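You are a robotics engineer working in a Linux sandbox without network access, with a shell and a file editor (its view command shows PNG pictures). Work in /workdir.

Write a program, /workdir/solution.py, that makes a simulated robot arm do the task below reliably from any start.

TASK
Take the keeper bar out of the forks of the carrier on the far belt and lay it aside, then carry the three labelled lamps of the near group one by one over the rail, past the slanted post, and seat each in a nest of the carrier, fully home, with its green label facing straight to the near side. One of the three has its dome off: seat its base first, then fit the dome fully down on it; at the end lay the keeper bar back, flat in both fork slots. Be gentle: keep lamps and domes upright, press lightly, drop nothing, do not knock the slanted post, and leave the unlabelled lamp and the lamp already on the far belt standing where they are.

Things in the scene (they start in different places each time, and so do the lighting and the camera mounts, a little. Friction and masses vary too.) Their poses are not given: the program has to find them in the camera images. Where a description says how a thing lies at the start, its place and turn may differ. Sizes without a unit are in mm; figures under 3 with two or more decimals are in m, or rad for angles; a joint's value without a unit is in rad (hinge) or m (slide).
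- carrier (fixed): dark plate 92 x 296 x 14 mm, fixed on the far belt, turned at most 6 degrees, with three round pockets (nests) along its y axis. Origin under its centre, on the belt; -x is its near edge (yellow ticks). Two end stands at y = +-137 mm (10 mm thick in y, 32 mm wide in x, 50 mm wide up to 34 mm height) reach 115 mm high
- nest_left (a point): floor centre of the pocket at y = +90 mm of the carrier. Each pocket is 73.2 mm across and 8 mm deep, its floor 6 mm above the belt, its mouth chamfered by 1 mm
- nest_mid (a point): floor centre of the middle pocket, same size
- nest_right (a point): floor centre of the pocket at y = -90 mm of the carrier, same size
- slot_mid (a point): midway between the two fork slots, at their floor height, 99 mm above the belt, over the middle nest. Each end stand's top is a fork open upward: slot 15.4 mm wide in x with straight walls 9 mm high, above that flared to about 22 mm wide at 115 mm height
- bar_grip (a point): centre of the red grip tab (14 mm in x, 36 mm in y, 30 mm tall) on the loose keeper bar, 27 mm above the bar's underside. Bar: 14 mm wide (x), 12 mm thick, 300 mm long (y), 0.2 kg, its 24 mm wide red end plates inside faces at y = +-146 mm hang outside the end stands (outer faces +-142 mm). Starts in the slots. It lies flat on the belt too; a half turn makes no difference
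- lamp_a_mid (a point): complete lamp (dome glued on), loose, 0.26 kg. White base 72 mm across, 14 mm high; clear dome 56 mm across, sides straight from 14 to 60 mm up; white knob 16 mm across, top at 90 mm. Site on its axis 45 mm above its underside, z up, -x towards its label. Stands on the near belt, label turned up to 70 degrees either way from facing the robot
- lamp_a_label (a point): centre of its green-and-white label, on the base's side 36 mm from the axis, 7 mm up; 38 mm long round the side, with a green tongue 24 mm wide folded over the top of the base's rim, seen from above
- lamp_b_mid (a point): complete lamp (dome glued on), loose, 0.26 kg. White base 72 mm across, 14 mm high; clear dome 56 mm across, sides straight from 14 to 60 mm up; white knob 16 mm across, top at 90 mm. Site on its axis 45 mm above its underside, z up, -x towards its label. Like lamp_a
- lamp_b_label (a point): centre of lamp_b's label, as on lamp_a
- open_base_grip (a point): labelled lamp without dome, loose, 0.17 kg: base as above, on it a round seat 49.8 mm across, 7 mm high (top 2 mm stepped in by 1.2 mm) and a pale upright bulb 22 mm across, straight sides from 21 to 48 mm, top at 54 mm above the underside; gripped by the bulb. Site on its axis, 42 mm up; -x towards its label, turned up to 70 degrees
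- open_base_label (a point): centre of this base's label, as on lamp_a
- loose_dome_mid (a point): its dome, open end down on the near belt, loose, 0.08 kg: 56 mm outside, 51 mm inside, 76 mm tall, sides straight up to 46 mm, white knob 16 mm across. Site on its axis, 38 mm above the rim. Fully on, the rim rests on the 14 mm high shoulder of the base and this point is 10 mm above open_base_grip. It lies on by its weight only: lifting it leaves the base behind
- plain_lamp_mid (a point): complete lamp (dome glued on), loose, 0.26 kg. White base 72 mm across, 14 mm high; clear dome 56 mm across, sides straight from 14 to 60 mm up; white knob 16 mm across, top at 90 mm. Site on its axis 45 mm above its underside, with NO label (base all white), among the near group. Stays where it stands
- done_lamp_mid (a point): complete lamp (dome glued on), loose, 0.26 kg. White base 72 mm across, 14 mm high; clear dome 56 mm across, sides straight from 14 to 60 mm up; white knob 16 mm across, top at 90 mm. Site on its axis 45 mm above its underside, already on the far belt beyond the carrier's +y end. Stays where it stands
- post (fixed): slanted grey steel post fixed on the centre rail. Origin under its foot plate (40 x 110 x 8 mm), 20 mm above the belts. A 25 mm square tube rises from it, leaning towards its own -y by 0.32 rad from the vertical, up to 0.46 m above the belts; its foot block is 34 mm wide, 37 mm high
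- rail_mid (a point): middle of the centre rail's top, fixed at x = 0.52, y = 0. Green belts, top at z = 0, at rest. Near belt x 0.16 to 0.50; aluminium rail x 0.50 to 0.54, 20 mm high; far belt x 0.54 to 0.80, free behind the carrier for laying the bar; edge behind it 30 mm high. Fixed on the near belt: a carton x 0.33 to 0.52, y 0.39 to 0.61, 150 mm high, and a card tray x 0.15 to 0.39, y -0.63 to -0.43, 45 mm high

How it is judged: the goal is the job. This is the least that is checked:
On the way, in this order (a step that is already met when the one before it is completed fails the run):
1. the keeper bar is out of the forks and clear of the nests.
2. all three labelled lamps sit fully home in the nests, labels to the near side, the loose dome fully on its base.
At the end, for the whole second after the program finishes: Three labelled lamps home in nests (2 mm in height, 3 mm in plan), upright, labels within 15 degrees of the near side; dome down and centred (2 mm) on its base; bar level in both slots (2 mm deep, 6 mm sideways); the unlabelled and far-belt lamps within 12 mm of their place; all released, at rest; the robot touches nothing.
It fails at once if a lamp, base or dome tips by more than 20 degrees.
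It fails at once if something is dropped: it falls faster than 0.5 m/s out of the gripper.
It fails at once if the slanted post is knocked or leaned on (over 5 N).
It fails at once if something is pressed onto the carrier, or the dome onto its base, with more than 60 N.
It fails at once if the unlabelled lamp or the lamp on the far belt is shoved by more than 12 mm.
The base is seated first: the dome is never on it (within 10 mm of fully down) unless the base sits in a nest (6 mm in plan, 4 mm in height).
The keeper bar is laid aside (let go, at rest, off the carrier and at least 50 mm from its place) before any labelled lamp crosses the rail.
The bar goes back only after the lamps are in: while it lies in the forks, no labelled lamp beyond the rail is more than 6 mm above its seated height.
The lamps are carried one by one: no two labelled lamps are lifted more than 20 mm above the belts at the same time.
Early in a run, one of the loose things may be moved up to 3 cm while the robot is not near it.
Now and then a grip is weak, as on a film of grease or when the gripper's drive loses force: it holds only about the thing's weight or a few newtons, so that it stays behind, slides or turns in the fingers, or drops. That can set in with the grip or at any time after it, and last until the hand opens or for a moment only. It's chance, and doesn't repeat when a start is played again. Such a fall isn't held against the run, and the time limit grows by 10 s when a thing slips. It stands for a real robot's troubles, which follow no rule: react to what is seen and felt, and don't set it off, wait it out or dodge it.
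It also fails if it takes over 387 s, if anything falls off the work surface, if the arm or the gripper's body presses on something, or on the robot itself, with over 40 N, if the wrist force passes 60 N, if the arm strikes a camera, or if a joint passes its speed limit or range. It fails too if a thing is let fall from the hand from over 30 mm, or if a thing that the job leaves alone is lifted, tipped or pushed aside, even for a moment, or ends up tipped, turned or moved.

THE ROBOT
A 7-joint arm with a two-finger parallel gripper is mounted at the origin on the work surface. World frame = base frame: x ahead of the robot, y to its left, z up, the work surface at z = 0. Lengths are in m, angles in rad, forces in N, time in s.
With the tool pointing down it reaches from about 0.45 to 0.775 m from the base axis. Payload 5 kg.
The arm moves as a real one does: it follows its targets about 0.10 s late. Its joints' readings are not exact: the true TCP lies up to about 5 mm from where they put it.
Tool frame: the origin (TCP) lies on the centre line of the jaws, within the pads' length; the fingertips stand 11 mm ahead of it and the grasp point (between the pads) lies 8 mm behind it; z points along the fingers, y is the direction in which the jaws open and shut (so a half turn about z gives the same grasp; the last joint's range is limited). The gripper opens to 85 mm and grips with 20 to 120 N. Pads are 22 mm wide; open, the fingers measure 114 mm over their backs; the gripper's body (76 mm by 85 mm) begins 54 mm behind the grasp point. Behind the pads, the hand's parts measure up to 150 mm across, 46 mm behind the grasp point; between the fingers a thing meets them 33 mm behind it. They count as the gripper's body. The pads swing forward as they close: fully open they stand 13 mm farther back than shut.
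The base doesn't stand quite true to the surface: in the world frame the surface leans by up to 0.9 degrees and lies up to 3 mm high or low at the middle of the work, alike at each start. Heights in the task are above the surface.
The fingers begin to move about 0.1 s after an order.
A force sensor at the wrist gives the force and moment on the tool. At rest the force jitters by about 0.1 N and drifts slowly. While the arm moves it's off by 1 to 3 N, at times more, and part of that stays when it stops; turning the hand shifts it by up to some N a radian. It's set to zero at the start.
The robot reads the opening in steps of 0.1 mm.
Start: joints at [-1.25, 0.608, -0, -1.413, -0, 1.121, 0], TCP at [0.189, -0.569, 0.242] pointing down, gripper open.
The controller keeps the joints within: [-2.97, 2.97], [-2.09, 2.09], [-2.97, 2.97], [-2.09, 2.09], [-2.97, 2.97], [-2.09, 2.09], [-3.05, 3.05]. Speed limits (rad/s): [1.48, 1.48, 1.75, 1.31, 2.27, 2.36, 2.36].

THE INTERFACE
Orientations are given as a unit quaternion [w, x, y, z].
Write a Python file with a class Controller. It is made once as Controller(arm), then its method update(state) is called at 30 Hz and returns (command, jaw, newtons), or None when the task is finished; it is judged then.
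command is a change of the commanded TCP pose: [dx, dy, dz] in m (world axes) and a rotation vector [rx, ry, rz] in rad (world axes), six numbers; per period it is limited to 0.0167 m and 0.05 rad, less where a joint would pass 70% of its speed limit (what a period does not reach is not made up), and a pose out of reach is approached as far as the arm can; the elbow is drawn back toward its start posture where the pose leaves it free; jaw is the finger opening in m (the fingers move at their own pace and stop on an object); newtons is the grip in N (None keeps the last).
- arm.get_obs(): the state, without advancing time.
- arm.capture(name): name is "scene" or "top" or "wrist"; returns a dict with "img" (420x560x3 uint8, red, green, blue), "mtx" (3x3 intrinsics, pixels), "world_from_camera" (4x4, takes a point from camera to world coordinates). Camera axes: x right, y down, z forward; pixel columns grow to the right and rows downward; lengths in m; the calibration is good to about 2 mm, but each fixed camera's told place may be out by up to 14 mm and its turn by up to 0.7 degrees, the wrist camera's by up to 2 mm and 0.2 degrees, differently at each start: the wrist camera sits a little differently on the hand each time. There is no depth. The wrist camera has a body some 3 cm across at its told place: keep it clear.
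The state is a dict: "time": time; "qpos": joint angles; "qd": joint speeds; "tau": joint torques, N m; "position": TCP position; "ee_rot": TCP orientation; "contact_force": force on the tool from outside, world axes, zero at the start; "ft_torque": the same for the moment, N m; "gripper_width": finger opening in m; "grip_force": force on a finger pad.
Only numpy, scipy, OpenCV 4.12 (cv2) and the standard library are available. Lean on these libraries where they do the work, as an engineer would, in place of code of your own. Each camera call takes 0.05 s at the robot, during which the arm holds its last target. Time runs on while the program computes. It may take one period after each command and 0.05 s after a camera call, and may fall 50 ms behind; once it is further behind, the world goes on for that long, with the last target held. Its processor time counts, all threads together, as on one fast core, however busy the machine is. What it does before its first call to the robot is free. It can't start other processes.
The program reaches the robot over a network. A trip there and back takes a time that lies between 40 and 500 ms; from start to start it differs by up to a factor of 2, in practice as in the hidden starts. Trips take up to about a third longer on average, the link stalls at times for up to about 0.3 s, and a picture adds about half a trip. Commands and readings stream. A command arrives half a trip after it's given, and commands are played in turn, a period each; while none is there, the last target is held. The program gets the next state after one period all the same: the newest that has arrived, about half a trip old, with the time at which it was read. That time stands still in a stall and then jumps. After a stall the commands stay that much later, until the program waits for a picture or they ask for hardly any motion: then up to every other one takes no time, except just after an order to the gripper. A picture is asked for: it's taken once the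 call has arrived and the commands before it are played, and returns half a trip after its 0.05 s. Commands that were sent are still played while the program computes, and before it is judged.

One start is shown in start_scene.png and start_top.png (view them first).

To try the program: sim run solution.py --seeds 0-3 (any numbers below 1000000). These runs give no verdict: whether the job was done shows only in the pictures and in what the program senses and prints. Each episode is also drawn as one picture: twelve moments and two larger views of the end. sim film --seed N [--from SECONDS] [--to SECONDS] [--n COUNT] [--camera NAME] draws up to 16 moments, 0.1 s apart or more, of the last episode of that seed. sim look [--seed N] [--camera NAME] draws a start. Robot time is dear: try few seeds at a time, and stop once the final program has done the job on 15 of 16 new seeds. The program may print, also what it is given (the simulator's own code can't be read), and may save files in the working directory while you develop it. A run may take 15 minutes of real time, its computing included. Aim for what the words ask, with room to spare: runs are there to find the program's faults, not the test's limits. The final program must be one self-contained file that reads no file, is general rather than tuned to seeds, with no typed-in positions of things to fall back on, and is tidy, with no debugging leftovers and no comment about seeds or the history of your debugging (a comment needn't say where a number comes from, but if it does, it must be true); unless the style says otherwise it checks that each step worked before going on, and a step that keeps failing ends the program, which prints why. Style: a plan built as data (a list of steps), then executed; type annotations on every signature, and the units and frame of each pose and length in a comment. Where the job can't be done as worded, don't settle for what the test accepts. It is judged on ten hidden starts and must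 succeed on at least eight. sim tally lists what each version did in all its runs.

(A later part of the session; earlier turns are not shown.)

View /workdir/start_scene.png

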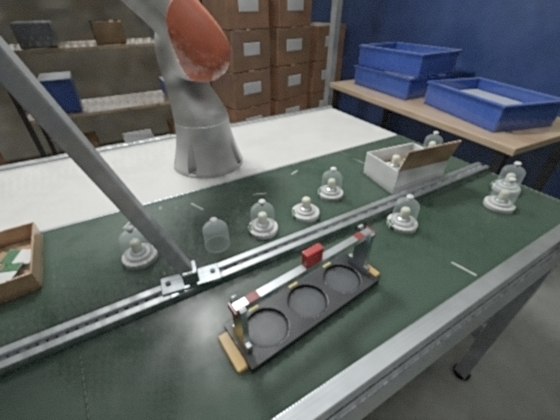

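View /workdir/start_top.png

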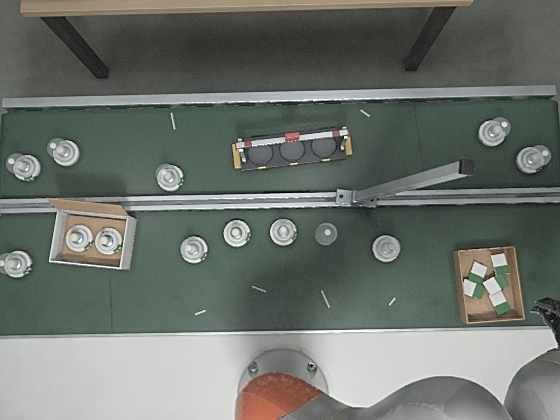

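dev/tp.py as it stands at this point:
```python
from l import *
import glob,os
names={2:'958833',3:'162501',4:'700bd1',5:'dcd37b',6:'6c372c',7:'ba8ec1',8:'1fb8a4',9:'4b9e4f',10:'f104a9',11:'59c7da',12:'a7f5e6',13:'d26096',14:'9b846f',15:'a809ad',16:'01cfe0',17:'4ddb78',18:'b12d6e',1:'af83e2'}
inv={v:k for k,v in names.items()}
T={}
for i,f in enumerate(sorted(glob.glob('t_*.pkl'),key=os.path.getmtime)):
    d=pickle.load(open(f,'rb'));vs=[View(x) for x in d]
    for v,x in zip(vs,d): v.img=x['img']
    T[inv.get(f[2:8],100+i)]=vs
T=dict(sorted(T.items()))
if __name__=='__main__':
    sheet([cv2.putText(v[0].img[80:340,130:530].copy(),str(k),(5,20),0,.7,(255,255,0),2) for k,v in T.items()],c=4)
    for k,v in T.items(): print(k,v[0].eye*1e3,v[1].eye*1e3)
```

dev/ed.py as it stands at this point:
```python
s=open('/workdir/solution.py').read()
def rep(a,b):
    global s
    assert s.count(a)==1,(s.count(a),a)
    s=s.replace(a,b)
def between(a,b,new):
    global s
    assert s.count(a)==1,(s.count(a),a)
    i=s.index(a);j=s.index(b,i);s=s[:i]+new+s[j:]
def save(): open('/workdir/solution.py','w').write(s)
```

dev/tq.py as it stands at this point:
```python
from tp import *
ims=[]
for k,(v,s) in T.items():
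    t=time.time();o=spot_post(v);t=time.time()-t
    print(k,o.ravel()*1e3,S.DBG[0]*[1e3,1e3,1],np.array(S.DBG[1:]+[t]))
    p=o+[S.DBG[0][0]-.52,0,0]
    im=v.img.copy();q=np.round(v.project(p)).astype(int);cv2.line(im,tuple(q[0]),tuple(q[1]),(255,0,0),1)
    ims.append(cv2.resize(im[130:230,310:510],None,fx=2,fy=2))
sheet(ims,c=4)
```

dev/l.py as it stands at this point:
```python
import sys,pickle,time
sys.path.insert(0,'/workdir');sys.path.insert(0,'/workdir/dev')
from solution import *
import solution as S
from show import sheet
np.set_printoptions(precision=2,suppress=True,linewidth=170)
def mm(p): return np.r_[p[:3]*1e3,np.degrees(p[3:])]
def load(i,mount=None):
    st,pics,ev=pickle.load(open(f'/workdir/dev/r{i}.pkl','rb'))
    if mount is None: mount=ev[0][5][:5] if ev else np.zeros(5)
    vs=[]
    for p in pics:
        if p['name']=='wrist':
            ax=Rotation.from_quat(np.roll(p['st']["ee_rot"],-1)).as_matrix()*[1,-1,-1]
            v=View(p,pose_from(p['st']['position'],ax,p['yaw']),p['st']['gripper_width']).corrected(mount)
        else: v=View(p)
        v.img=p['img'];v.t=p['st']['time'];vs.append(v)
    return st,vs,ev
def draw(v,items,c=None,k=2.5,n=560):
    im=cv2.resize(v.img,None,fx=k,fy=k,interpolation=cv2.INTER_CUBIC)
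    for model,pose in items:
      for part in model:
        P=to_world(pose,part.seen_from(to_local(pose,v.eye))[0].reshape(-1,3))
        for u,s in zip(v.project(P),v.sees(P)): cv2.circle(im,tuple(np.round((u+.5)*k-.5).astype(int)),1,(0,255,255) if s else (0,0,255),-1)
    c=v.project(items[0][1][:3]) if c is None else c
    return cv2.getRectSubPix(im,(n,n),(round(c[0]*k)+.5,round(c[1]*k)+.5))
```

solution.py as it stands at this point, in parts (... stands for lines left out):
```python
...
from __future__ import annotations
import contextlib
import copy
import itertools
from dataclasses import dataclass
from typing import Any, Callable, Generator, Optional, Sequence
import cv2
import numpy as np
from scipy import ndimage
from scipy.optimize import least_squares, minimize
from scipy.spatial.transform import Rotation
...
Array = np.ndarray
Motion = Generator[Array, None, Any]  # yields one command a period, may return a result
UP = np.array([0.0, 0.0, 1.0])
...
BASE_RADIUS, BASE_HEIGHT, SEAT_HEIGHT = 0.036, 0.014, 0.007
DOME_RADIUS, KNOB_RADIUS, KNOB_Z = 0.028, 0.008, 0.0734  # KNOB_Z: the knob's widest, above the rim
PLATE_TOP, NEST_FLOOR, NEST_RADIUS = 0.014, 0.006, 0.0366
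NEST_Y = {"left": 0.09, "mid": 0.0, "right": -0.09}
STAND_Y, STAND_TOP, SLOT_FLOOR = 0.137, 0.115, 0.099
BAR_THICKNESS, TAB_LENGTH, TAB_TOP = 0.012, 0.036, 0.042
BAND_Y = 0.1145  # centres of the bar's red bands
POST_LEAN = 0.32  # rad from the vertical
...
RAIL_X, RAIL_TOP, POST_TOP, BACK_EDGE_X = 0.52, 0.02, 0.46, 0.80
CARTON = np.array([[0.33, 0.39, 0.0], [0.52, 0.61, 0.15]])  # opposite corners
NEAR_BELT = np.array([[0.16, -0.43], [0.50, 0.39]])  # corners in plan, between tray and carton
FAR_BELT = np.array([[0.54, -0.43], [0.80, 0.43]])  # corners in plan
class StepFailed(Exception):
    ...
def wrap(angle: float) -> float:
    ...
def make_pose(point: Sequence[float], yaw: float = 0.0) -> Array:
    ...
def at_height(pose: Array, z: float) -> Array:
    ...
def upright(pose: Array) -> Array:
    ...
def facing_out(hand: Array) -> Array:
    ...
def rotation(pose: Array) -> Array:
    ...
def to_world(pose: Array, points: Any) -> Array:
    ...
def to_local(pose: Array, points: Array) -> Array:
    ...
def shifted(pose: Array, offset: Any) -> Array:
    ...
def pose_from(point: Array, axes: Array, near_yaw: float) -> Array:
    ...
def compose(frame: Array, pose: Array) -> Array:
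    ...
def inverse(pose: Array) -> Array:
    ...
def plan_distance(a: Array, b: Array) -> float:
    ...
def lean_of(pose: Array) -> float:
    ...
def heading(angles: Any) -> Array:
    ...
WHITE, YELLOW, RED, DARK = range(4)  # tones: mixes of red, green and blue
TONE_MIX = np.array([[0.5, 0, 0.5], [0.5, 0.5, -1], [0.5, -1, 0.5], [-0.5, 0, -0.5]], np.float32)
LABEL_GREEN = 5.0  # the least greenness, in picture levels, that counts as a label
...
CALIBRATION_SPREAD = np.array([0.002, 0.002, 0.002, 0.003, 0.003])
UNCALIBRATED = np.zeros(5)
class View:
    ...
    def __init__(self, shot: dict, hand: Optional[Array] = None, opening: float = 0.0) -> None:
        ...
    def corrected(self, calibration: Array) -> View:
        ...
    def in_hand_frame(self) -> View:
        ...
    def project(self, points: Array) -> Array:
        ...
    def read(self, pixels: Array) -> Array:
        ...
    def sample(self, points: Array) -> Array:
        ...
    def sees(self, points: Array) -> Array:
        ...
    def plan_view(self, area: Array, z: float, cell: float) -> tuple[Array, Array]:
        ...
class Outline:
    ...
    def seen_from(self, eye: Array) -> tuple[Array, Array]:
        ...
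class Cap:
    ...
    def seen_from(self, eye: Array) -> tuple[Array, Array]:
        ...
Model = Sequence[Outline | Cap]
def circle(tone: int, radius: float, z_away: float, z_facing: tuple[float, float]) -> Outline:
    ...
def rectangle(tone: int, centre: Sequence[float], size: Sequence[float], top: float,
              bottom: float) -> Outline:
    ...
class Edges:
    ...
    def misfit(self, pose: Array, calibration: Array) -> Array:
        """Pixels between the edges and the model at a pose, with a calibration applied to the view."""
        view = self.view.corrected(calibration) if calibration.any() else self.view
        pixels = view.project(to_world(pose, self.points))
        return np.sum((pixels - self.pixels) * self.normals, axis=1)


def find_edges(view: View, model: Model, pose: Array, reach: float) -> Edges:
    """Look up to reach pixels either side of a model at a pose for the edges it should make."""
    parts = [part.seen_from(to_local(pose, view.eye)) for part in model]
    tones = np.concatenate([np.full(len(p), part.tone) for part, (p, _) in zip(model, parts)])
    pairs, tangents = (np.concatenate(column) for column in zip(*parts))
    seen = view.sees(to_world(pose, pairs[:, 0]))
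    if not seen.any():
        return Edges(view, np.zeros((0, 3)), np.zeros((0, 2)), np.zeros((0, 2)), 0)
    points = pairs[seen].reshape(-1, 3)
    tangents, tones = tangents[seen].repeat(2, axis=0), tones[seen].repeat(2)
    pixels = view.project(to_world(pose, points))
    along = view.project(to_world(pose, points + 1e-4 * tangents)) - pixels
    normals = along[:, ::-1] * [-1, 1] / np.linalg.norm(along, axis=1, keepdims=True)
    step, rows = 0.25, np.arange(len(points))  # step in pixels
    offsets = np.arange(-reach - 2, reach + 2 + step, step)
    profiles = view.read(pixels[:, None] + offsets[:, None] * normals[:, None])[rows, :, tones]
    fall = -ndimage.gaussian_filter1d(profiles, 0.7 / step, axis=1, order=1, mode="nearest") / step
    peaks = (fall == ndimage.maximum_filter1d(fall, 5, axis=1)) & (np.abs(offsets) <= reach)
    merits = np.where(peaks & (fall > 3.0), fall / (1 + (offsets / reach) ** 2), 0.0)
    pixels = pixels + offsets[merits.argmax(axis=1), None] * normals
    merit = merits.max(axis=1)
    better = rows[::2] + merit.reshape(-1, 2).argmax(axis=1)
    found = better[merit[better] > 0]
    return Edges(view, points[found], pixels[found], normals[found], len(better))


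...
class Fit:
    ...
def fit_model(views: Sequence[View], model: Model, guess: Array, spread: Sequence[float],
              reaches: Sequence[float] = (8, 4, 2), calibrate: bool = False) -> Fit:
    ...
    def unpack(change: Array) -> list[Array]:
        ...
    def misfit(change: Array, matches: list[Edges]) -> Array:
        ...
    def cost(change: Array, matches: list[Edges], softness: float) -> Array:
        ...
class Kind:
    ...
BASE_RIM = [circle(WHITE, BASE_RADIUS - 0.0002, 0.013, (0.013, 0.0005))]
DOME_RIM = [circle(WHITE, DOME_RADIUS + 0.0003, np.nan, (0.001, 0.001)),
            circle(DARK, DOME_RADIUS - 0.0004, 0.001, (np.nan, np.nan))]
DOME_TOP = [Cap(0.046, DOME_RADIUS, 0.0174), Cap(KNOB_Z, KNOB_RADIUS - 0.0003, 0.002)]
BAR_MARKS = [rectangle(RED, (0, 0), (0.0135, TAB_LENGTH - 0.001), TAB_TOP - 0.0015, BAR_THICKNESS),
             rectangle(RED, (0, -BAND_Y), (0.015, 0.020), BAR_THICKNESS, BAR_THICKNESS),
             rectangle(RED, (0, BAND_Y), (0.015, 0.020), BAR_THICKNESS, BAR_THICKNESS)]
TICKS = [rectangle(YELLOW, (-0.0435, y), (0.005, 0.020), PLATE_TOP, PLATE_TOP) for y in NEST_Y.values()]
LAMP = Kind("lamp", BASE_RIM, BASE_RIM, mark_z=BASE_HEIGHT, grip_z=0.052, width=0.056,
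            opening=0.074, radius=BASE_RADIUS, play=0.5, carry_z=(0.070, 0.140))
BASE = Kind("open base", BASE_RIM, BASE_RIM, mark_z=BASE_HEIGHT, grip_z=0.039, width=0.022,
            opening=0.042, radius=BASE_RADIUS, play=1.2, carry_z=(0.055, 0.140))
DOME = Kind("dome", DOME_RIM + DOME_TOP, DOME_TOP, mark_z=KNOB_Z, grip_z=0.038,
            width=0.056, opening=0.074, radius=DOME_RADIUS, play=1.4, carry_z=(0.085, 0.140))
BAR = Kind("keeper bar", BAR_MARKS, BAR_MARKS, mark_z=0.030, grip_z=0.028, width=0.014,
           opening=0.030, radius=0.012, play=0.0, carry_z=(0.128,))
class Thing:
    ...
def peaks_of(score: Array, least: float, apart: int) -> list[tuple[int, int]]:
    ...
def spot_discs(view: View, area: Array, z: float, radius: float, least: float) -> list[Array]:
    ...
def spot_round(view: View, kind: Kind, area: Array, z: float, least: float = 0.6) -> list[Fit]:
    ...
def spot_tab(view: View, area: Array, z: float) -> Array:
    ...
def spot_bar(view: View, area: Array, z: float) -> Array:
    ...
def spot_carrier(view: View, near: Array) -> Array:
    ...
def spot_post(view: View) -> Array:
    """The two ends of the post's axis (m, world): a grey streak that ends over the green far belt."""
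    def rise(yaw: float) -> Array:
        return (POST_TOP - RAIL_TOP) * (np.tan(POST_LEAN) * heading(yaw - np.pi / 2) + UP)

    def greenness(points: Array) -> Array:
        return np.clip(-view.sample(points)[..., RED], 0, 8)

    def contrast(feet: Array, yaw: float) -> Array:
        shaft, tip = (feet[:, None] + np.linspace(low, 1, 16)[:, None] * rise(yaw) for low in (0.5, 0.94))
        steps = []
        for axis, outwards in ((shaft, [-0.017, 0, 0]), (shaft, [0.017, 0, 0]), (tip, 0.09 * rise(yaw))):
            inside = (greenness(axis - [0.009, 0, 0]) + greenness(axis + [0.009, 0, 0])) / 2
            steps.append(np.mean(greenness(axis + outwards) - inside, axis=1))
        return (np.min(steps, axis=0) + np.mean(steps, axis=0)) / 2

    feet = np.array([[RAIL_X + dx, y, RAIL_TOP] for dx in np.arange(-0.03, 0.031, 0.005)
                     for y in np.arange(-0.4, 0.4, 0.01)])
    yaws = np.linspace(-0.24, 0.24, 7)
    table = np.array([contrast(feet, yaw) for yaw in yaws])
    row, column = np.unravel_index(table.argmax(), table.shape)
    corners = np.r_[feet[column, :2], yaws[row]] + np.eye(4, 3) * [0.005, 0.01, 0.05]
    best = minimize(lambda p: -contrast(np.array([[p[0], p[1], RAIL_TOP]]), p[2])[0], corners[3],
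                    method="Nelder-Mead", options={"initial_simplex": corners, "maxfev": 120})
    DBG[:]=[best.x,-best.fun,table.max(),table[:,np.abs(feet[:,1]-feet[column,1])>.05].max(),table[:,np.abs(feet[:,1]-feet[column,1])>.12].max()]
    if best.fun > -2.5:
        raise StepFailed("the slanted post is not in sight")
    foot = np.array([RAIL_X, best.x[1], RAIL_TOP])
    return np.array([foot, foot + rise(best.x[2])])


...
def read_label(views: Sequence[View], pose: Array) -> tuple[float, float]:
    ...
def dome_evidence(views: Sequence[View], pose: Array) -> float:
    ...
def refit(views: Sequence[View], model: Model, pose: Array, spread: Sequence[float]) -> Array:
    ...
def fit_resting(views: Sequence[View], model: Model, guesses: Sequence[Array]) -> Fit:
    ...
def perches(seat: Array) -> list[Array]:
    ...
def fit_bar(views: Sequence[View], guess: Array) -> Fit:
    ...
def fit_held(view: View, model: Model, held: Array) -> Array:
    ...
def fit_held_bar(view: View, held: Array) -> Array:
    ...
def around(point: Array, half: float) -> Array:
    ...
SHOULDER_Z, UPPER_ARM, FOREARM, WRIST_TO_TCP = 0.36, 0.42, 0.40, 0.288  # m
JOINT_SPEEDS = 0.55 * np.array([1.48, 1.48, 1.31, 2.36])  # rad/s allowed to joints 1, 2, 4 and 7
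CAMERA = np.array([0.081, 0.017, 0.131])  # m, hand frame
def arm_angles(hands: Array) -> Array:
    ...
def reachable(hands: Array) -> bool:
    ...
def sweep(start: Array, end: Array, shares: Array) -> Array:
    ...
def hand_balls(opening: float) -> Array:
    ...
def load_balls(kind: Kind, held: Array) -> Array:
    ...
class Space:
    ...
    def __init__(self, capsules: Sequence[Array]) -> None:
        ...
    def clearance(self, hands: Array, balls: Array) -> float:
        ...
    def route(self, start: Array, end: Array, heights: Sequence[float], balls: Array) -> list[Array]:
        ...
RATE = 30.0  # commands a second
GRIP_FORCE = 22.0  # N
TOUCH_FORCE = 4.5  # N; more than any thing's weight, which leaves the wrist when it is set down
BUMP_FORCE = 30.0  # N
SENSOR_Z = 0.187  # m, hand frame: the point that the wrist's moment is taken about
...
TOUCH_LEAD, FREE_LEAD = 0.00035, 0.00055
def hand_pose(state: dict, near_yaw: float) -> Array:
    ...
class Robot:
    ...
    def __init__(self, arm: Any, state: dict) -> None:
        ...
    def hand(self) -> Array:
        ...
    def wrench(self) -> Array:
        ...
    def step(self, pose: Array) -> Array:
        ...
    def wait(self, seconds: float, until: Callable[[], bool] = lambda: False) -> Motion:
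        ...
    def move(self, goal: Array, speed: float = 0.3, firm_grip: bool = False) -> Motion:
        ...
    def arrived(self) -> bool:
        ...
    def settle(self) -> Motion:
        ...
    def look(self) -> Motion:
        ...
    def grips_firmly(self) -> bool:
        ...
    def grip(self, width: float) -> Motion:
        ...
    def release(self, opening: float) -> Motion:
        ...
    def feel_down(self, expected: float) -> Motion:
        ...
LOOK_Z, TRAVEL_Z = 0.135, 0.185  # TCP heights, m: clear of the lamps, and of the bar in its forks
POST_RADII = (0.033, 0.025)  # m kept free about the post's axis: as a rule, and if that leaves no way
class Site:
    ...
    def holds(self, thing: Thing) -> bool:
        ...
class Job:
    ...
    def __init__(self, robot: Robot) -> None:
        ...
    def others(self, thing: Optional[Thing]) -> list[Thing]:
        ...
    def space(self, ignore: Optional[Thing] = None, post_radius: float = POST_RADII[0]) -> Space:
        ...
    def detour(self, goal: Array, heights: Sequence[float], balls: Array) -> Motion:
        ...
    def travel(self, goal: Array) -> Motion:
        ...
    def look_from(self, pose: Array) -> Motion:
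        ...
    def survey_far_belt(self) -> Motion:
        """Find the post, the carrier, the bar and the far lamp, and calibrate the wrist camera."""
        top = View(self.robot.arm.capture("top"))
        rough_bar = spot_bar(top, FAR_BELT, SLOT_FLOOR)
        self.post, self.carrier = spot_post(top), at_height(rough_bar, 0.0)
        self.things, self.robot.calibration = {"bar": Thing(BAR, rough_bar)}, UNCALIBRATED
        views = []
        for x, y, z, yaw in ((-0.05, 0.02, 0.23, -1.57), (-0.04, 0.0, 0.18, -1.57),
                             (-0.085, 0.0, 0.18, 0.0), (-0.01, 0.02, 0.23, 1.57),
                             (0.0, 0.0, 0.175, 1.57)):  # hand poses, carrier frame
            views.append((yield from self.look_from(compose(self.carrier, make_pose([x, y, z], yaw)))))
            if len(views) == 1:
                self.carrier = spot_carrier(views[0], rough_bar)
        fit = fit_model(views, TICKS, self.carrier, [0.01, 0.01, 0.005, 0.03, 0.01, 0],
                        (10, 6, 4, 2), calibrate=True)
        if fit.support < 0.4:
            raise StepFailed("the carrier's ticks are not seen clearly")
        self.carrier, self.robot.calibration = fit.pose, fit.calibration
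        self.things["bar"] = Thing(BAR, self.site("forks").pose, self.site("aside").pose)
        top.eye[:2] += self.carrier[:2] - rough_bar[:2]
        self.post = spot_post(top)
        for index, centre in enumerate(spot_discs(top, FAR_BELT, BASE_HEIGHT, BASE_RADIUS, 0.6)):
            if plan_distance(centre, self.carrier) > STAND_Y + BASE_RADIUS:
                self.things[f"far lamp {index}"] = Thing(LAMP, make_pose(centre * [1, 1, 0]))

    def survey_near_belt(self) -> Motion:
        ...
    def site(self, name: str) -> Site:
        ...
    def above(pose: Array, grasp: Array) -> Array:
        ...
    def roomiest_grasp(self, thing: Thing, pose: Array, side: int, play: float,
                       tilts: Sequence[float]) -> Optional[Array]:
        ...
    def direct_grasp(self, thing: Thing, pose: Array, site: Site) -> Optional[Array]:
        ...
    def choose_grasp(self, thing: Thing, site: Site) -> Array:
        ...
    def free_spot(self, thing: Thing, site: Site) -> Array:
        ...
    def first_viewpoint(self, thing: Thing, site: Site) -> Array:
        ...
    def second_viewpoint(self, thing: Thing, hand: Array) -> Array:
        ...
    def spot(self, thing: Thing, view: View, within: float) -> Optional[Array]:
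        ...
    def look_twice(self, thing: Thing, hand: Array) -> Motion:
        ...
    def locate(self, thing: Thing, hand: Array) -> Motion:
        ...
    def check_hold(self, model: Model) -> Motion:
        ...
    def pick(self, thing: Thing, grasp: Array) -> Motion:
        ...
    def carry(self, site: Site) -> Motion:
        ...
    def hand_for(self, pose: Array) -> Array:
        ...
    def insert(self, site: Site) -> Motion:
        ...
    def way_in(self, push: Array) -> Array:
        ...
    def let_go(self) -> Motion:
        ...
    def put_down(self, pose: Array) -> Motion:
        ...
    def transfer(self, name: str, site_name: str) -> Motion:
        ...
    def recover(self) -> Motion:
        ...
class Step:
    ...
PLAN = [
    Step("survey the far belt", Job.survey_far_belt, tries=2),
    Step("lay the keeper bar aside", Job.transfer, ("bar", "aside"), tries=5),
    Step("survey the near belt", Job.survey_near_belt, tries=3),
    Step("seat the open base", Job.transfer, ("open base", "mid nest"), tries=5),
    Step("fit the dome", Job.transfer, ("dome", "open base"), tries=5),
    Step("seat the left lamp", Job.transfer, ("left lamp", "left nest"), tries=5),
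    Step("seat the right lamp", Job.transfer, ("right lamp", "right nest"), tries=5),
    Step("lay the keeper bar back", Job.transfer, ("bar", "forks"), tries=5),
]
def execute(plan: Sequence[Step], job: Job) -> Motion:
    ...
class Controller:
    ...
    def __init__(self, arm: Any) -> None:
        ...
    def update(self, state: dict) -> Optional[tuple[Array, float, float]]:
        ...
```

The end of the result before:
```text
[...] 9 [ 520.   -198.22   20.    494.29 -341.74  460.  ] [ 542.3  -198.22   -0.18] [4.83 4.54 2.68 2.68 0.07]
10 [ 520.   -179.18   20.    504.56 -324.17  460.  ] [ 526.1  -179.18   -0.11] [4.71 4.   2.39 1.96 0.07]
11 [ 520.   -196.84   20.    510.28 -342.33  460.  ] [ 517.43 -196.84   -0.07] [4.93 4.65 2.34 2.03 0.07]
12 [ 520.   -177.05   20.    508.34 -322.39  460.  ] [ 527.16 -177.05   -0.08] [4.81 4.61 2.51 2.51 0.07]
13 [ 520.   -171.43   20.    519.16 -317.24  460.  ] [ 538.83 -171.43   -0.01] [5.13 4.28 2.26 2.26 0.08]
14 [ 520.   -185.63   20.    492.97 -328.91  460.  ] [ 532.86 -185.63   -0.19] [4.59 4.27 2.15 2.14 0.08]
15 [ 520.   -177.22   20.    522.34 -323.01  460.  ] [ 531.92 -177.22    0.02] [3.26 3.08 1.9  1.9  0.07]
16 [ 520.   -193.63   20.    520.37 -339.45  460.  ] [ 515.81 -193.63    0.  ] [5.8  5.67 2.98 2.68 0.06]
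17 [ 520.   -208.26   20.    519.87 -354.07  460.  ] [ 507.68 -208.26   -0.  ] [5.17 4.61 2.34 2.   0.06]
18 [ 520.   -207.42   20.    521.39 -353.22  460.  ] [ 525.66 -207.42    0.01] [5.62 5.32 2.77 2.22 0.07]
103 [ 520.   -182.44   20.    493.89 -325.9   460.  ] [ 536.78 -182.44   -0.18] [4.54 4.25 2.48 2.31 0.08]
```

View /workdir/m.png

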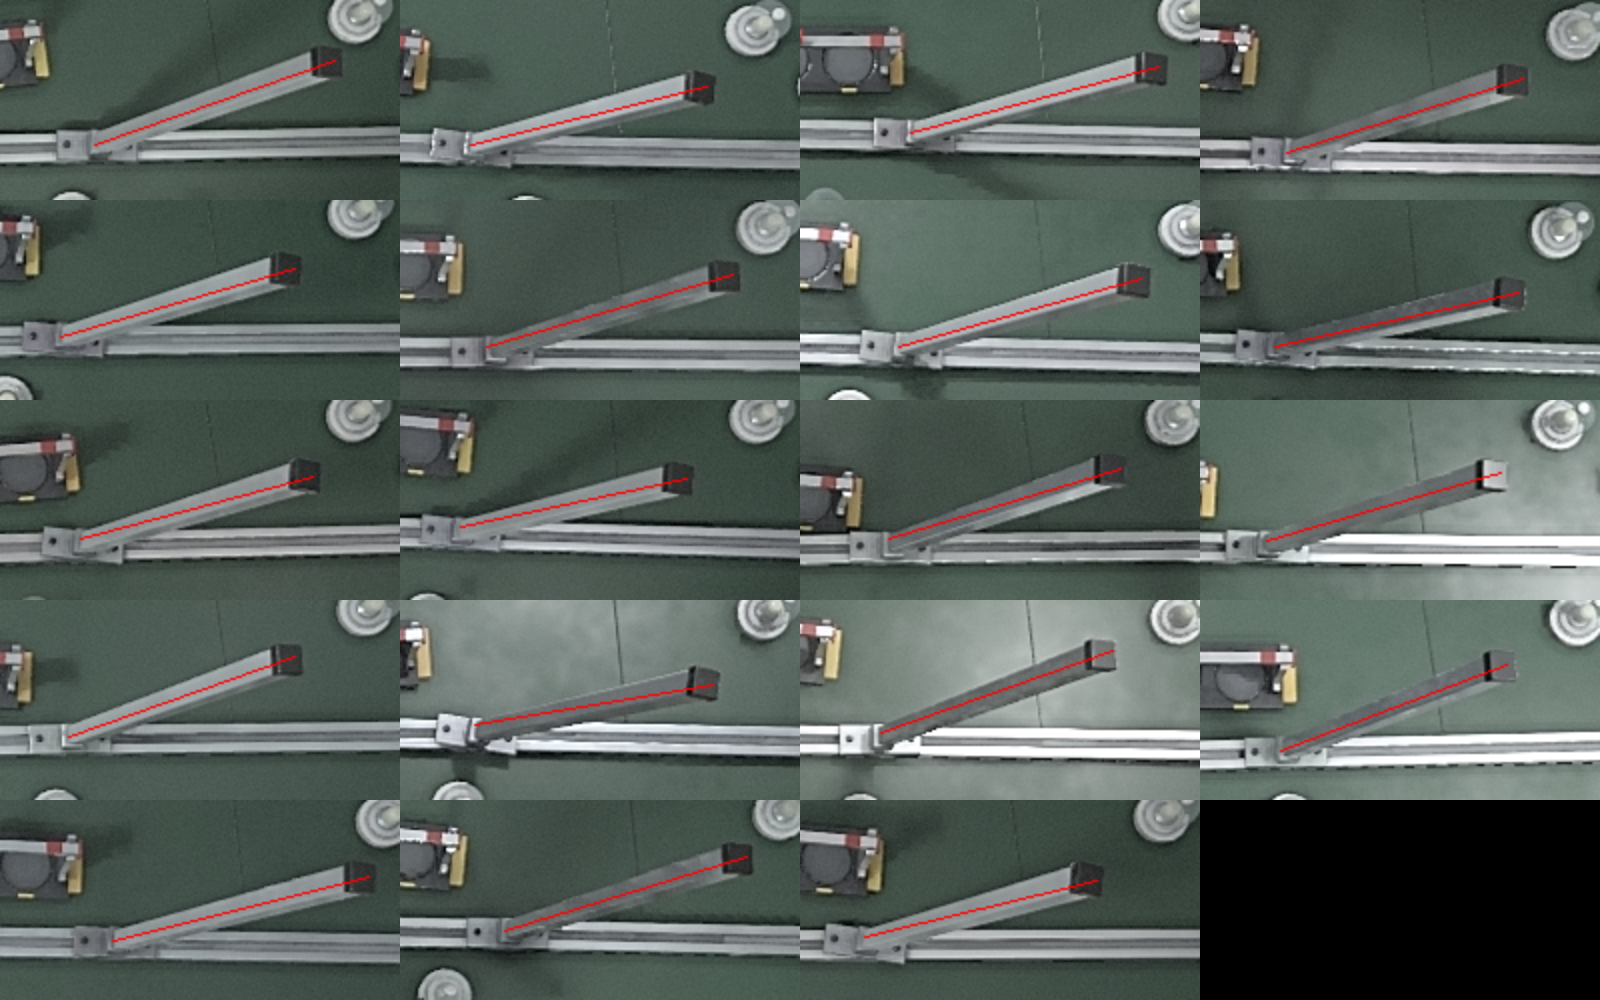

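```bash
cd /workdir/dev && cat > tq2.py <<'E'
from tp import *
import inspect
src=inspect.getsource(spot_post)
for lo,hi in ((0,8),(0,6),(1,5),(2,6),(2,5),(3,6)):
  for w in (1,.3):
    g=dict(vars(S));exec(src.replace('0, 8)',f'{lo}, {hi})').replace('(np.min(steps, axis=0) + np.mean(steps, axis=0)) / 2',f'(np.min(steps, axis=0) + {w}*np.mean(steps, axis=0))/{(1+w)*(hi-lo)}').replace('> -2.5','> 0'),g)
    R=[]
    for k,(v,s) in T.items():
        g['spot_post'](v);R.append([S.DBG[2],S.DBG[3],S.DBG[0][1]*1e3,S.DBG[0][2]])
    R=np.array(R)
    if (lo,hi,w)==(0,8,1): R0=R
    print(lo,hi,w,'true min',np.sort(R[:,0])[:3],'false max',np.sort(R[:,1])[-3:],'ratio',np.min(R[:,0]/R[:,1]).round(2),np.abs(R-R0)[:,2:].max(0))
v=T[15][0];print(v.tones[150:185,440,RED].round());v=T[5][0];print(v.tones[155:190,425,RED].round())
E
python3 tq2.py
```

```text
0 8 1 true min [0.38 0.5  0.51] false max [0.36 0.37 0.37] ratio 1.62 [0. 0.]
0 8 0.3 true min [0.35 0.47 0.49] false max [0.35 0.36 0.36] ratio 1.52 [4.93 0.04]
0 6 1 true min [0.45 0.5  0.53] false max [0.36 0.37 0.38] ratio 1.57 [5.27 0.04]
0 6 0.3 true min [0.43 0.48 0.49] false max [0.35 0.36 0.36] ratio 1.53 [5.99 0.04]
1 5 1 true min [0.54 0.56 0.58] false max [0.44 0.44 0.48] ratio 1.43 [3.06 0.04]
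1 5 0.3 true min [0.51 0.54 0.56] false max [0.42 0.42 0.43] ratio 1.44 [6.58 0.05]
2 6 1 true min [0.64 0.71 0.72] false max [0.48 0.48 0.5 ] ratio 1.66 [5.18 0.03]
2 6 0.3 true min [0.61 0.66 0.68] false max [0.47 0.48 0.49] ratio 1.67 [3.78 0.02]
2 5 1 true min [0.67 0.71 0.73] false max [0.5  0.5  0.52] ratio 1.52 [5.55 0.04]
2 5 0.3 true min [0.65 0.69 0.7 ] false max [0.47 0.49 0.49] ratio 1.49 [8.61 0.03]
3 6 1 true min [0.7  0.72 0.73] false max [0.5  0.51 0.53] ratio 1.74 [5.41 0.05]
3 6 0.3 true min [0.67 0.68 0.68] false max [0.48 0.49 0.5 ] ratio 1.71 [7.92 0.06]
[-6. -7. -7. -7. -6. -6. -4. -4. -2. -2. -2. -0. -2. -1. -2. -2. -2. -2. -2. -2. -3. -4. -4. -6. -6. -6. -6. -6. -7. -7. -6. -6. -7. -6. -7.]
[-14. -14. -14. -14. -14. -14. -13. -13. -11.  -9.  -6.  -4.  -4.  -3.  -2.  -2.  -2.  -3.  -4.  -2.  -2.  -2.  -3.  -4.  -4.  -6.  -7.  -9.  -9. -10. -10. -11. -10.
 -11. -10.]
```

```bash
cd /workdir/dev && python3 - <<'E'
from ed import *
rep("return np.clip(-view.sample(points)[..., RED], 0, 8)","return np.interp(-view.sample(points)[..., RED], [3, 6], [0, 1])  # glare leaves little green")
between("    DBG[:]=","        raise StepFailed(\"the slanted","    if best.fun > -0.55:\n")
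rep("DBG=[]\n","")
rep('''        views = []
        for x, y, z, yaw in ((-0.05''','''        start, views = self.robot.target, []
        for bearing in (np.arctan2(start[1], start[0]), 0.0):  # well inside the post, known only roughly yet
            yield from self.travel(make_pose(0.44 * heading(bearing) + 0.23 * UP, start[3]))
        for x, y, z, yaw in ((-0.05''')
save()
E
sed -i 's/,S.DBG.*$/)/; s/p=o+.*/p=o/' tq.py; python3 tq.py
cat > gl.py <<'E'
from l import *
ims=[]
for r in (18,19):
    st,vs,ev=load(r);views=[v for v in vs if v.hand is not None and abs(v.hand[2]-.2)<.001 and v.hand[0]<.45][:5]
    ims+=[v.img for v in views]
st,vs,ev=load(20)
print([(e[0],e[1],e[2]) for e in ev],len(vs))
ims+=[vs[ev[-1][1]+1].img,vs[ev[-1][1]+2].img]
sheet(ims,c=3)
E
python3 gl.py
```

View /workdir/m.png

```text
1 [ 520.   -200.31   20.    516.32 -346.07  460.  ]
2 [ 520.   -196.52   20.    497.88 -340.65  460.  ]
3 [ 520.   -227.7    20.    512.84 -373.34  460.  ]
4 [ 520.   -190.46   20.    512.22 -336.07  460.  ]
5 [ 520.   -175.6    20.    504.74 -320.61  460.  ]
6 [ 520.   -221.25   20.    521.17 -367.06  460.  ]
7 [ 520.   -201.09   20.    506.26 -346.26  460.  ]
8 [ 520.   -211.46   20.    505.96 -356.59  460.  ]
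9 [ 520.   -200.54   20.    500.38 -345.02  460.  ]
10 [ 520.   -177.77   20.    512.   -323.36  460.  ]
11 [ 520.   -193.6    20.    510.29 -339.09  460.  ]
12 [ 520.   -177.56   20.    505.48 -322.65  460.  ]
13 [ 520.   -169.86   20.    520.35 -315.68  460.  ]
14 [ 520.   -188.01   20.    494.82 -331.63  460.  ]
15 [ 520.   -171.81   20.    525.99 -317.49  460.  ]
16 [ 520.   -192.72   20.    518.19 -338.52  460.  ]
17 [ 520.   -209.37   20.    521.18 -355.18  460.  ]
18 [ 520.   -204.83   20.    521.32 -350.64  460.  ]
103 [ 520.   -184.69   20.    498.51 -328.91  460.  ]
[('loc', 7, 'keeper bar'), ('hold', 8, 'keeper bar'), ('hold', 9, 'keeper bar'), ('hold', 10, 'keeper bar'), ('loc', 12, 'keeper bar'), ('loc', 19, 'open base'), ('hold', 20, 'open base'), ('hold', 21, 'open base'), ('hold', 22, 'open base'), ('loc', 24, 'open base')] 35
```

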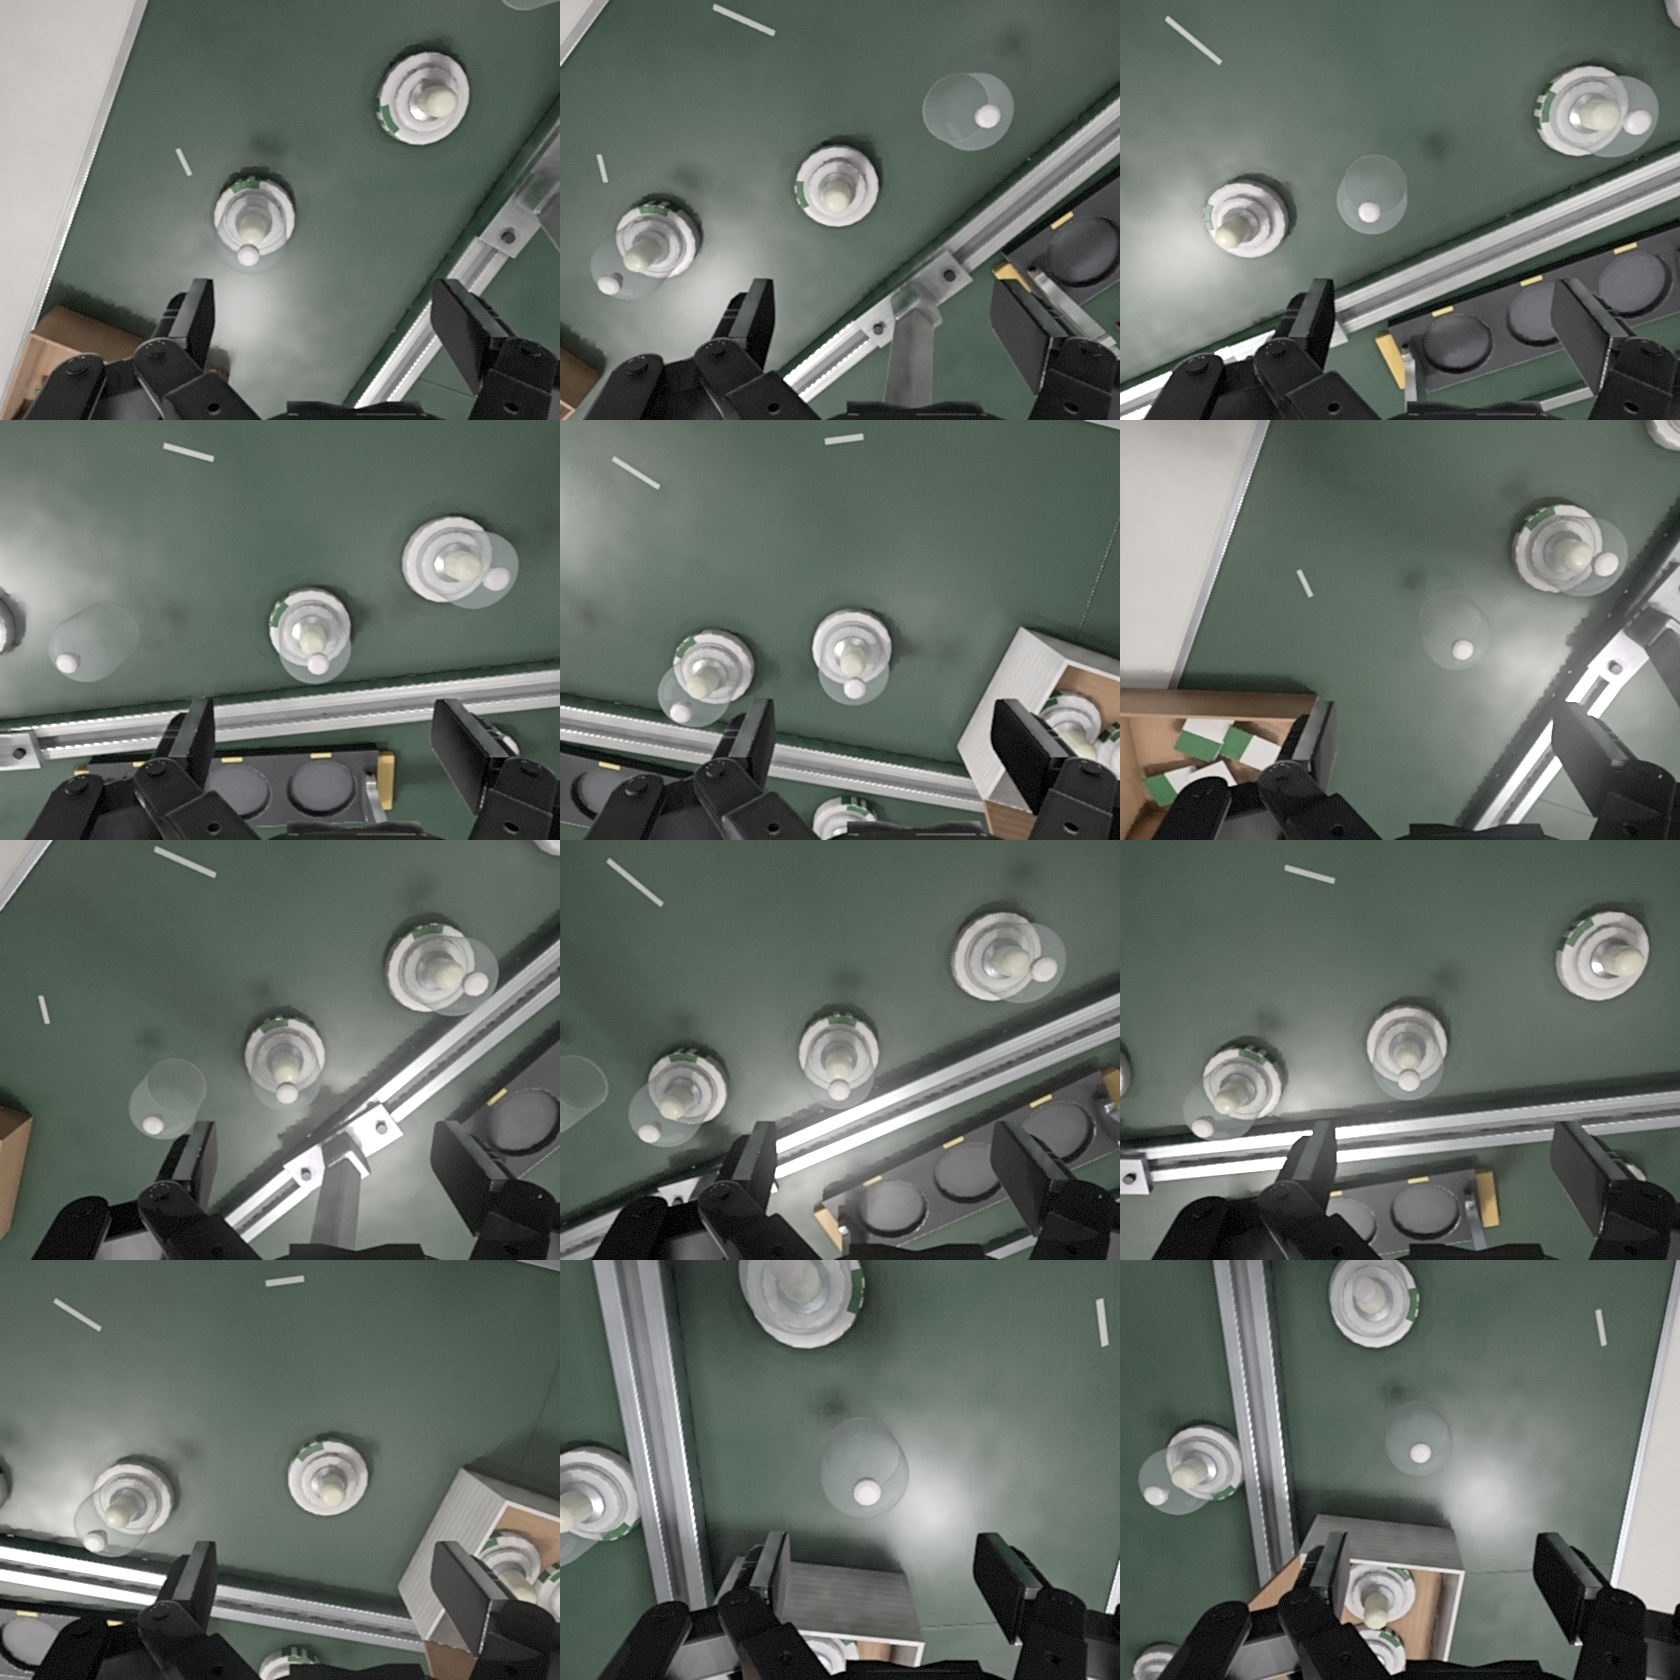

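```bash
cd /workdir/dev && python3 - <<'E'
from ed import *
rep("(fall > 3.0)","(fall > LEAST)")
rep("def find_edges(","LEAST=3.0\ndef find_edges(")
open('/workdir/dev/solx.py','w').write(__import__('ed').s)
E
cat > gl2.py <<'E'
from l import *
import solx as X
for r in (5,6,7,8,9,10,11,12,13,14,17,18,19,20,21,22,24):
    st,vs,ev=load(r);views=[v for v in vs if v.hand is not None and abs(v.hand[2]-.2)<.001 and v.hand[0]<.45][:5]
    if len(views)<5: continue
    if r==20: views+=vs[25:27]
    X.LEAST=3.
    bases=[]
    for s in sorted([f for v in views for f in X.spot_round(v,X.BASE,NEAR_BELT,0.,.4)],key=lambda f:-f.support):
        if all(plan_distance(s.pose,b)>.05 for b in bases):
            X.LEAST=3.
            f=X.fit_model(views,X.BASE_RIM,s.pose,[.005,.005,.005,0,0,0],(4,2));bases.append(f.pose)
            o=[]
            for X.LEAST in (3,1.5,1.):
                seat=shifted(f.pose,BASE_HEIGHT*UP)
                o+=[X.fit_model(views,[m],seat,[.0003]*3+[0]*3,(3,2)).support for m in X.DOME_TOP]
            print(r,'base',mm(f.pose)[:3],round(f.support,2),round(read_label(views,f.pose)[1],1),np.array(o))
    for v in views:
        for c in spot_discs(v,NEAR_BELT,KNOB_Z,KNOB_RADIUS,.4)[:8]:
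            if all(plan_distance(c,b)>.055 for b in bases):
                o=[]
                for X.LEAST in (3,1.5,1.):
                    f=X.fit_model([v],X.DOME.model,make_pose(c-KNOB_Z*UP),[.01,.01,.005,0,0,0]);o.append(f.support)
                X.LEAST=3
                o.append(X.fit_model([v],X.DOME_TOP[1:],make_pose(c-KNOB_Z*UP),[.01,.01,.005,0,0,0],(4,2)).support)
                if max(o)>.4: print(r,'   knob',c[:2]*1e3,np.array(o))
E
python3 gl2.py
```

```text
5 base [441.17  26.09  -2.14] 0.76 2.0 [0.8  0.67 0.8  0.67 0.8  0.67]
5 base [436.93 -95.74  -0.13] 0.7 19.7 [0.09 0.07 0.26 0.1  0.3  0.13]
5 base [443.38 125.63  -1.57] 0.72 18.4 [0.91 0.7  0.91 0.7  0.91 0.7 ]
5 base [327.46 350.83  -2.05] 0.77 15.8 [0.99 0.6  0.99 0.6  0.99 0.6 ]
5    knob [ 374.67 -290.  ] [0.89 0.89 0.89 0.6 ]
5    knob [ 361.33 -422.67] [0.17 0.23 0.34 0.47]
5    knob [493.33 225.33] [0.12 0.18 0.23 0.43]
5    knob [481.33 226.  ] [0.24 0.28 0.41 0.23]
6 base [425.87 -16.89  -1.31] 0.96 1.7 [0.89 0.89 0.89 0.89 0.89 0.89]
6 base [ 432.27 -133.05   -0.09] 0.89 19.6 [0.17 0.13 0.22 0.28 0.25 0.3 ]
6 base [294.84 320.12  -0.88] 0.87 12.0 [0.89 0.47 0.89 0.47 0.89 0.47]
6 base [428.99 111.12  -1.79] 0.83 19.1 [0.94 0.94 0.94 0.94 0.94 0.94]
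6    knob [ 410.   -260.67] [0.91 0.91 0.9  0.6 ]
6    knob [ 496.   -348.67] [0.25 0.31 0.41 0.27]
7 base [ 399.21 -234.16   -1.39] 0.92 4.0 [0.97 0.8  0.97 0.83 0.97 0.83]
7 base [435.94  67.75  -3.46] 0.85 19.0 [0.92 0.89 0.92 0.89 0.92 0.89]
7 base [421.33 181.2   -3.48] 0.9 19.2 [0.02 0.03 0.1  0.03 0.18 0.03]
7 base [391.22 308.62  -3.85] 0.87 17.1 [1.  0.7 1.  0.7 1.  0.7]
7 base [ 407.11 -146.57  -17.05] 0.25 3.3 [0.07 0.28 0.15 0.33 0.23 0.42]
7    knob [493.33 223.33] [0.14 0.22 0.31 0.43]
8 base [441.12  26.1   -2.25] 0.72 2.1 [0.79 0.69 0.78 0.69 0.78 0.69]
8 base [436.63 -95.64   0.11] 0.67 19.7 [0.07 0.07 0.27 0.07 0.38 0.1 ]
8 base [443.24 125.69  -1.64] 0.69 18.4 [0.81 0.59 0.82 0.59 0.82 0.59]
8 base [327.44 350.8   -1.91] 0.77 15.9 [0.94 0.6  0.94 0.6  0.94 0.6 ]
8    knob [ 374.67 -290.  ] [0.88 0.89 0.89 0.6 ]
8    knob [ 361.33 -422.67] [0.18 0.22 0.31 0.43]
8    knob [493.33 225.33] [0.11 0.19 0.24 0.43]
9 base [425.81 -16.85  -1.34] 0.97 1.7 [0.89 0.89 0.89 0.89 0.89 0.89]
9 base [ 432.31 -133.01   -0.21] 0.89 19.6 [0.17 0.19 0.27 0.34 0.27 0.38]
9 base [294.84 319.92  -0.37] 0.88 11.9 [0.89 0.47 0.89 0.47 0.89 0.47]
9 base [428.99 111.17  -1.84] 0.83 19.1 [0.95 0.94 0.95 0.94 0.95 0.94]
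9    knob [ 410.   -260.67] [0.9 0.9 0.9 0.6]
9    knob [485.33 223.33] [0.3  0.34 0.45 0.2 ]
10 base [370.3  344.21   0.08] 0.97 19.9 [0.01 0.03 0.21 0.2  0.3  0.27]
10 base [ 405.51 -142.74    0.37] 0.94 2.5 [0.95 0.65 0.95 0.65 0.95 0.65]
10 base [410.35 183.39  -0.94] 0.84 19.9 [0.95 0.8  0.95 0.8  0.95 0.8 ]
10 base [453.53 -17.04  -0.36] 0.83 19.1 [0.82 0.77 0.82 0.79 0.82 0.79]
10    knob [ 328.67 -352.  ] [0.92 0.92 0.92 0.6 ]
10    knob [483.33 226.67] [0.3  0.37 0.46 0.23]
11 base [ 399.16 -234.16   -1.44] 0.92 3.9 [0.97 0.83 0.97 0.87 0.97 0.87]
11 base [421.29 181.2   -3.37] 0.91 19.2 [0.02 0.03 0.05 0.   0.18 0.  ]
11 base [435.9   67.76  -3.39] 0.83 19.0 [0.92 0.89 0.92 0.89 0.92 0.89]
11 base [391.21 308.66  -3.77] 0.86 17.1 [1.  0.7 1.  0.7 1.  0.7]
11 base [ 407.06 -146.38  -16.66] 0.26 3.5 [0.07 0.28 0.17 0.3  0.25 0.35]
11    knob [493.33 223.33] [0.15 0.22 0.29 0.43]
12 base [ 414.64 -207.06    0.75] 0.84 19.6 [0.04 0.   0.12 0.09 0.23 0.29]
12 base [448.75  25.03  -1.9 ] 0.86 19.7 [0.93 0.95 0.93 0.95 0.93 0.95]
12 base [ 347.36 -299.02    1.07] 0.92 3.6 [0.97 1.   0.97 1.   0.97 1.  ]
12 base [312.39 331.15   5.49] 0.64 19.4 [0.81 0.63 0.81 0.63 0.81 0.63]
12    knob [404.   182.67] [0.91 0.94 0.94 0.2 ]
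12    knob [403.33 183.33] [0.87 0.87 0.88 0.63]
12    knob [402.67 184.  ] [0.88 0.93 0.93 0.63]
13 base [433.38 153.02  -1.6 ] 0.83 2.2 [0.9  0.87 0.9  0.87 0.9  0.87]
13 base [ 350.83 -324.06    2.48] 0.84 19.4 [0.   0.   0.06 0.03 0.2  0.13]
13 base [439.91  69.54  -1.54] 0.71 16.5 [0.81 0.67 0.81 0.67 0.81 0.67]
13 base [328.43 333.84  -1.98] 0.82 17.4 [0.97 0.6  0.97 0.6  0.97 0.6 ]
13    knob [ 425.33 -127.33] [0.95 0.96 0.96 0.6 ]
13    knob [ 424.   -127.33] [0.86 0.87 0.87 0.63]
13    knob [ 423.33 -126.67] [0.91 0.92 0.93 0.6 ]
13    knob [484.   -91.33] [0.23 0.28 0.35 0.43]
13    knob [482.67 227.33] [0.26 0.4  0.41 0.23]
14 base [382.8  177.55  -3.7 ] 0.95 1.4 [0.89 0.64 0.89 0.64 0.9  0.64]
14 base [446.52  -4.07  -2.47] 0.9 19.9 [0.15 0.06 0.24 0.22 0.26 0.33]
14 base [ 403.81 -138.28   -1.45] 0.85 16.5 [0.95 0.79 0.95 0.79 0.95 0.79]
14 base [ 336.86 -263.31    0.21] 0.86 10.9 [0.95 0.68 0.95 0.68 0.95 0.68]
14    knob [305.33 319.33] [0.85 0.89 0.89 0.63]
14    knob [483.33 223.33] [0.3  0.31 0.41 0.23]
17 base [ 414.68 -207.09    0.7 ] 0.84 19.6 [0.03 0.   0.09 0.11 0.24 0.27]
17 base [448.72  25.02  -1.87] 0.86 19.6 [0.92 0.95 0.92 0.95 0.92 0.95]
17 base [ 347.38 -299.08    0.92] 0.93 3.6 [0.97 1.   0.97 1.   0.97 1.  ]
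17 base [312.42 331.28   5.27] 0.65 19.4 [0.85 0.63 0.85 0.63 0.85 0.63]
17    knob [ 336.67 -409.33] [0.15 0.31 0.42 0.2 ]
17    knob [404.   182.67] [0.91 0.94 0.94 0.2 ]
17    knob [403.33 183.33] [0.87 0.87 0.87 0.63]
17    knob [402.67 184.  ] [0.88 0.93 0.93 0.63]
17    knob [483.33 224.  ] [0.25 0.33 0.41 0.23]
18 base [ 398.76 -158.99    1.51] 0.93 17.4 [0.03 0.15 0.14 0.2  0.25 0.26]
18 base [436.25 145.94  -0.58] 0.87 19.4 [0.97 1.   0.97 1.   0.97 1.  ]
18 base [388.06 268.24  -1.14] 0.91 2.0 [1. 1. 1. 1. 1. 1.]
18 base [ 320.34 -314.19    2.96] 0.87 18.6 [0.39 1.   0.59 1.   0.62 1.  ]
18    knob [422. -40.] [0.87 0.88 0.89 0.63]
18    knob [422. -40.] [0.87 0.88 0.89 0.63]
18    knob [422.   -40.67] [0.53 0.61 0.63 0.63]
18    knob [494. 226.] [0.24 0.3  0.35 0.43]
19 base [371.98 297.75  -1.64] 0.9 19.1 [0.03 0.   0.11 0.12 0.21 0.23]
19 base [ 423.8  -173.58   -0.46] 0.85 15.9 [0.85 0.98 0.86 0.98 0.86 0.98]
19 base [432.06 125.59  -2.83] 0.91 1.8 [0.82 1.   0.82 1.   0.82 1.  ]
19 base [452.74 -30.9   -1.37] 0.84 15.5 [0.67 1.   0.67 1.   0.67 1.  ]
19    knob [ 377.33 -271.33] [0.46 0.6  0.65 0.63]
19    knob [484.67 -92.67] [0.19 0.31 0.29 0.43]
19    knob [496. 226.] [0.18 0.2  0.32 0.43]
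20 base [463.78   4.59   1.21] 0.78 19.1 [0.13 0.07 0.19 0.16 0.27 0.35]
20 base [412.19 203.11   1.09] 0.73 18.7 [0.7  0.69 0.7  0.78 0.7  0.8 ]
20 base [ 387.25 -301.02    2.76] 0.88 19.6 [1.  0.6 1.  0.6 1.  0.6]
20 base [ 387.16 -181.5     1.71] 0.87 2.4 [0.75 0.82 0.76 0.82 0.76 0.82]
20    knob [374.67 315.33] [0.92 0.93 0.93 0.6 ]
20    knob [375.33 314.  ] [0.44 0.57 0.61 0.6 ]
20    knob [375.33 314.67] [0.43 0.51 0.58 0.6 ]
21 base [426.28 184.38  -1.  ] 0.77 16.9 [0.88 0.6  0.91 0.6  0.91 0.6 ]
21 base [375.74 279.27  -2.28] 0.9 1.7 [0.72 0.92 0.71 0.92 0.71 0.92]
21 base [ 419.86 -156.47   -0.29] 0.78 19.5 [0.74 0.65 0.71 0.65 0.71 0.65]
21 base [ 372.7  -319.37    4.03] 0.76 19.7 [0.   0.   0.05 0.   0.17 0.13]
21    knob [460.67  13.33] [0.88 0.89 0.89 0.6 ]
21    knob [459.33  13.33] [0.86 0.89 0.89 0.6 ]
21    knob [483.33 -88.67] [0.22 0.28 0.27 0.43]
21    knob [458.    14.67] [0.92 0.95 0.95 0.3 ]
22 base [ 357.71 -313.39    2.12] 0.89 13.6 [0.01 0.   0.06 0.13 0.14 0.13]
22 base [ 433.03 -189.58    0.06] 0.92 2.7 [0.99 1.   0.99 1.   0.99 1.  ]
22 base [437.48  -4.69  -1.21] 0.85 19.2 [0.93 0.93 0.93 0.93 0.93 0.93]
22 base [383.04 307.08  -1.72] 0.87 19.6 [1.   0.73 1.   0.73 1.   0.73]
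22    knob [ 486.67 -142.67] [0.21 0.24 0.33 0.43]
22    knob [375.33 196.67] [0.88 0.88 0.88 0.63]
22    knob [374.67 197.33] [0.87 0.89 0.89 0.6 ]
24 base [384.59 187.14  -1.43] 0.89 2.4 [0.93 0.82 0.93 0.82 0.93 0.82]
24 base [ 438.43 -133.43   -0.05] 0.73 19.5 [0.97 0.93 0.97 0.93 0.97 0.93]
24 base [459.44 -15.16  -0.72] 0.84 19.5 [0.16 0.11 0.22 0.12 0.29 0.16]
24 base [366.42 317.1   -0.75] 0.87 19.9 [1.  0.6 1.  0.6 1.  0.6]
24    knob [ 407.33 -269.33] [0.92 0.92 0.93 0.63]
24    knob [496.   226.67] [0.25 0.35 0.4  0.4 ]
24    knob [484.   226.67] [0.26 0.33 0.42 0.23]
```

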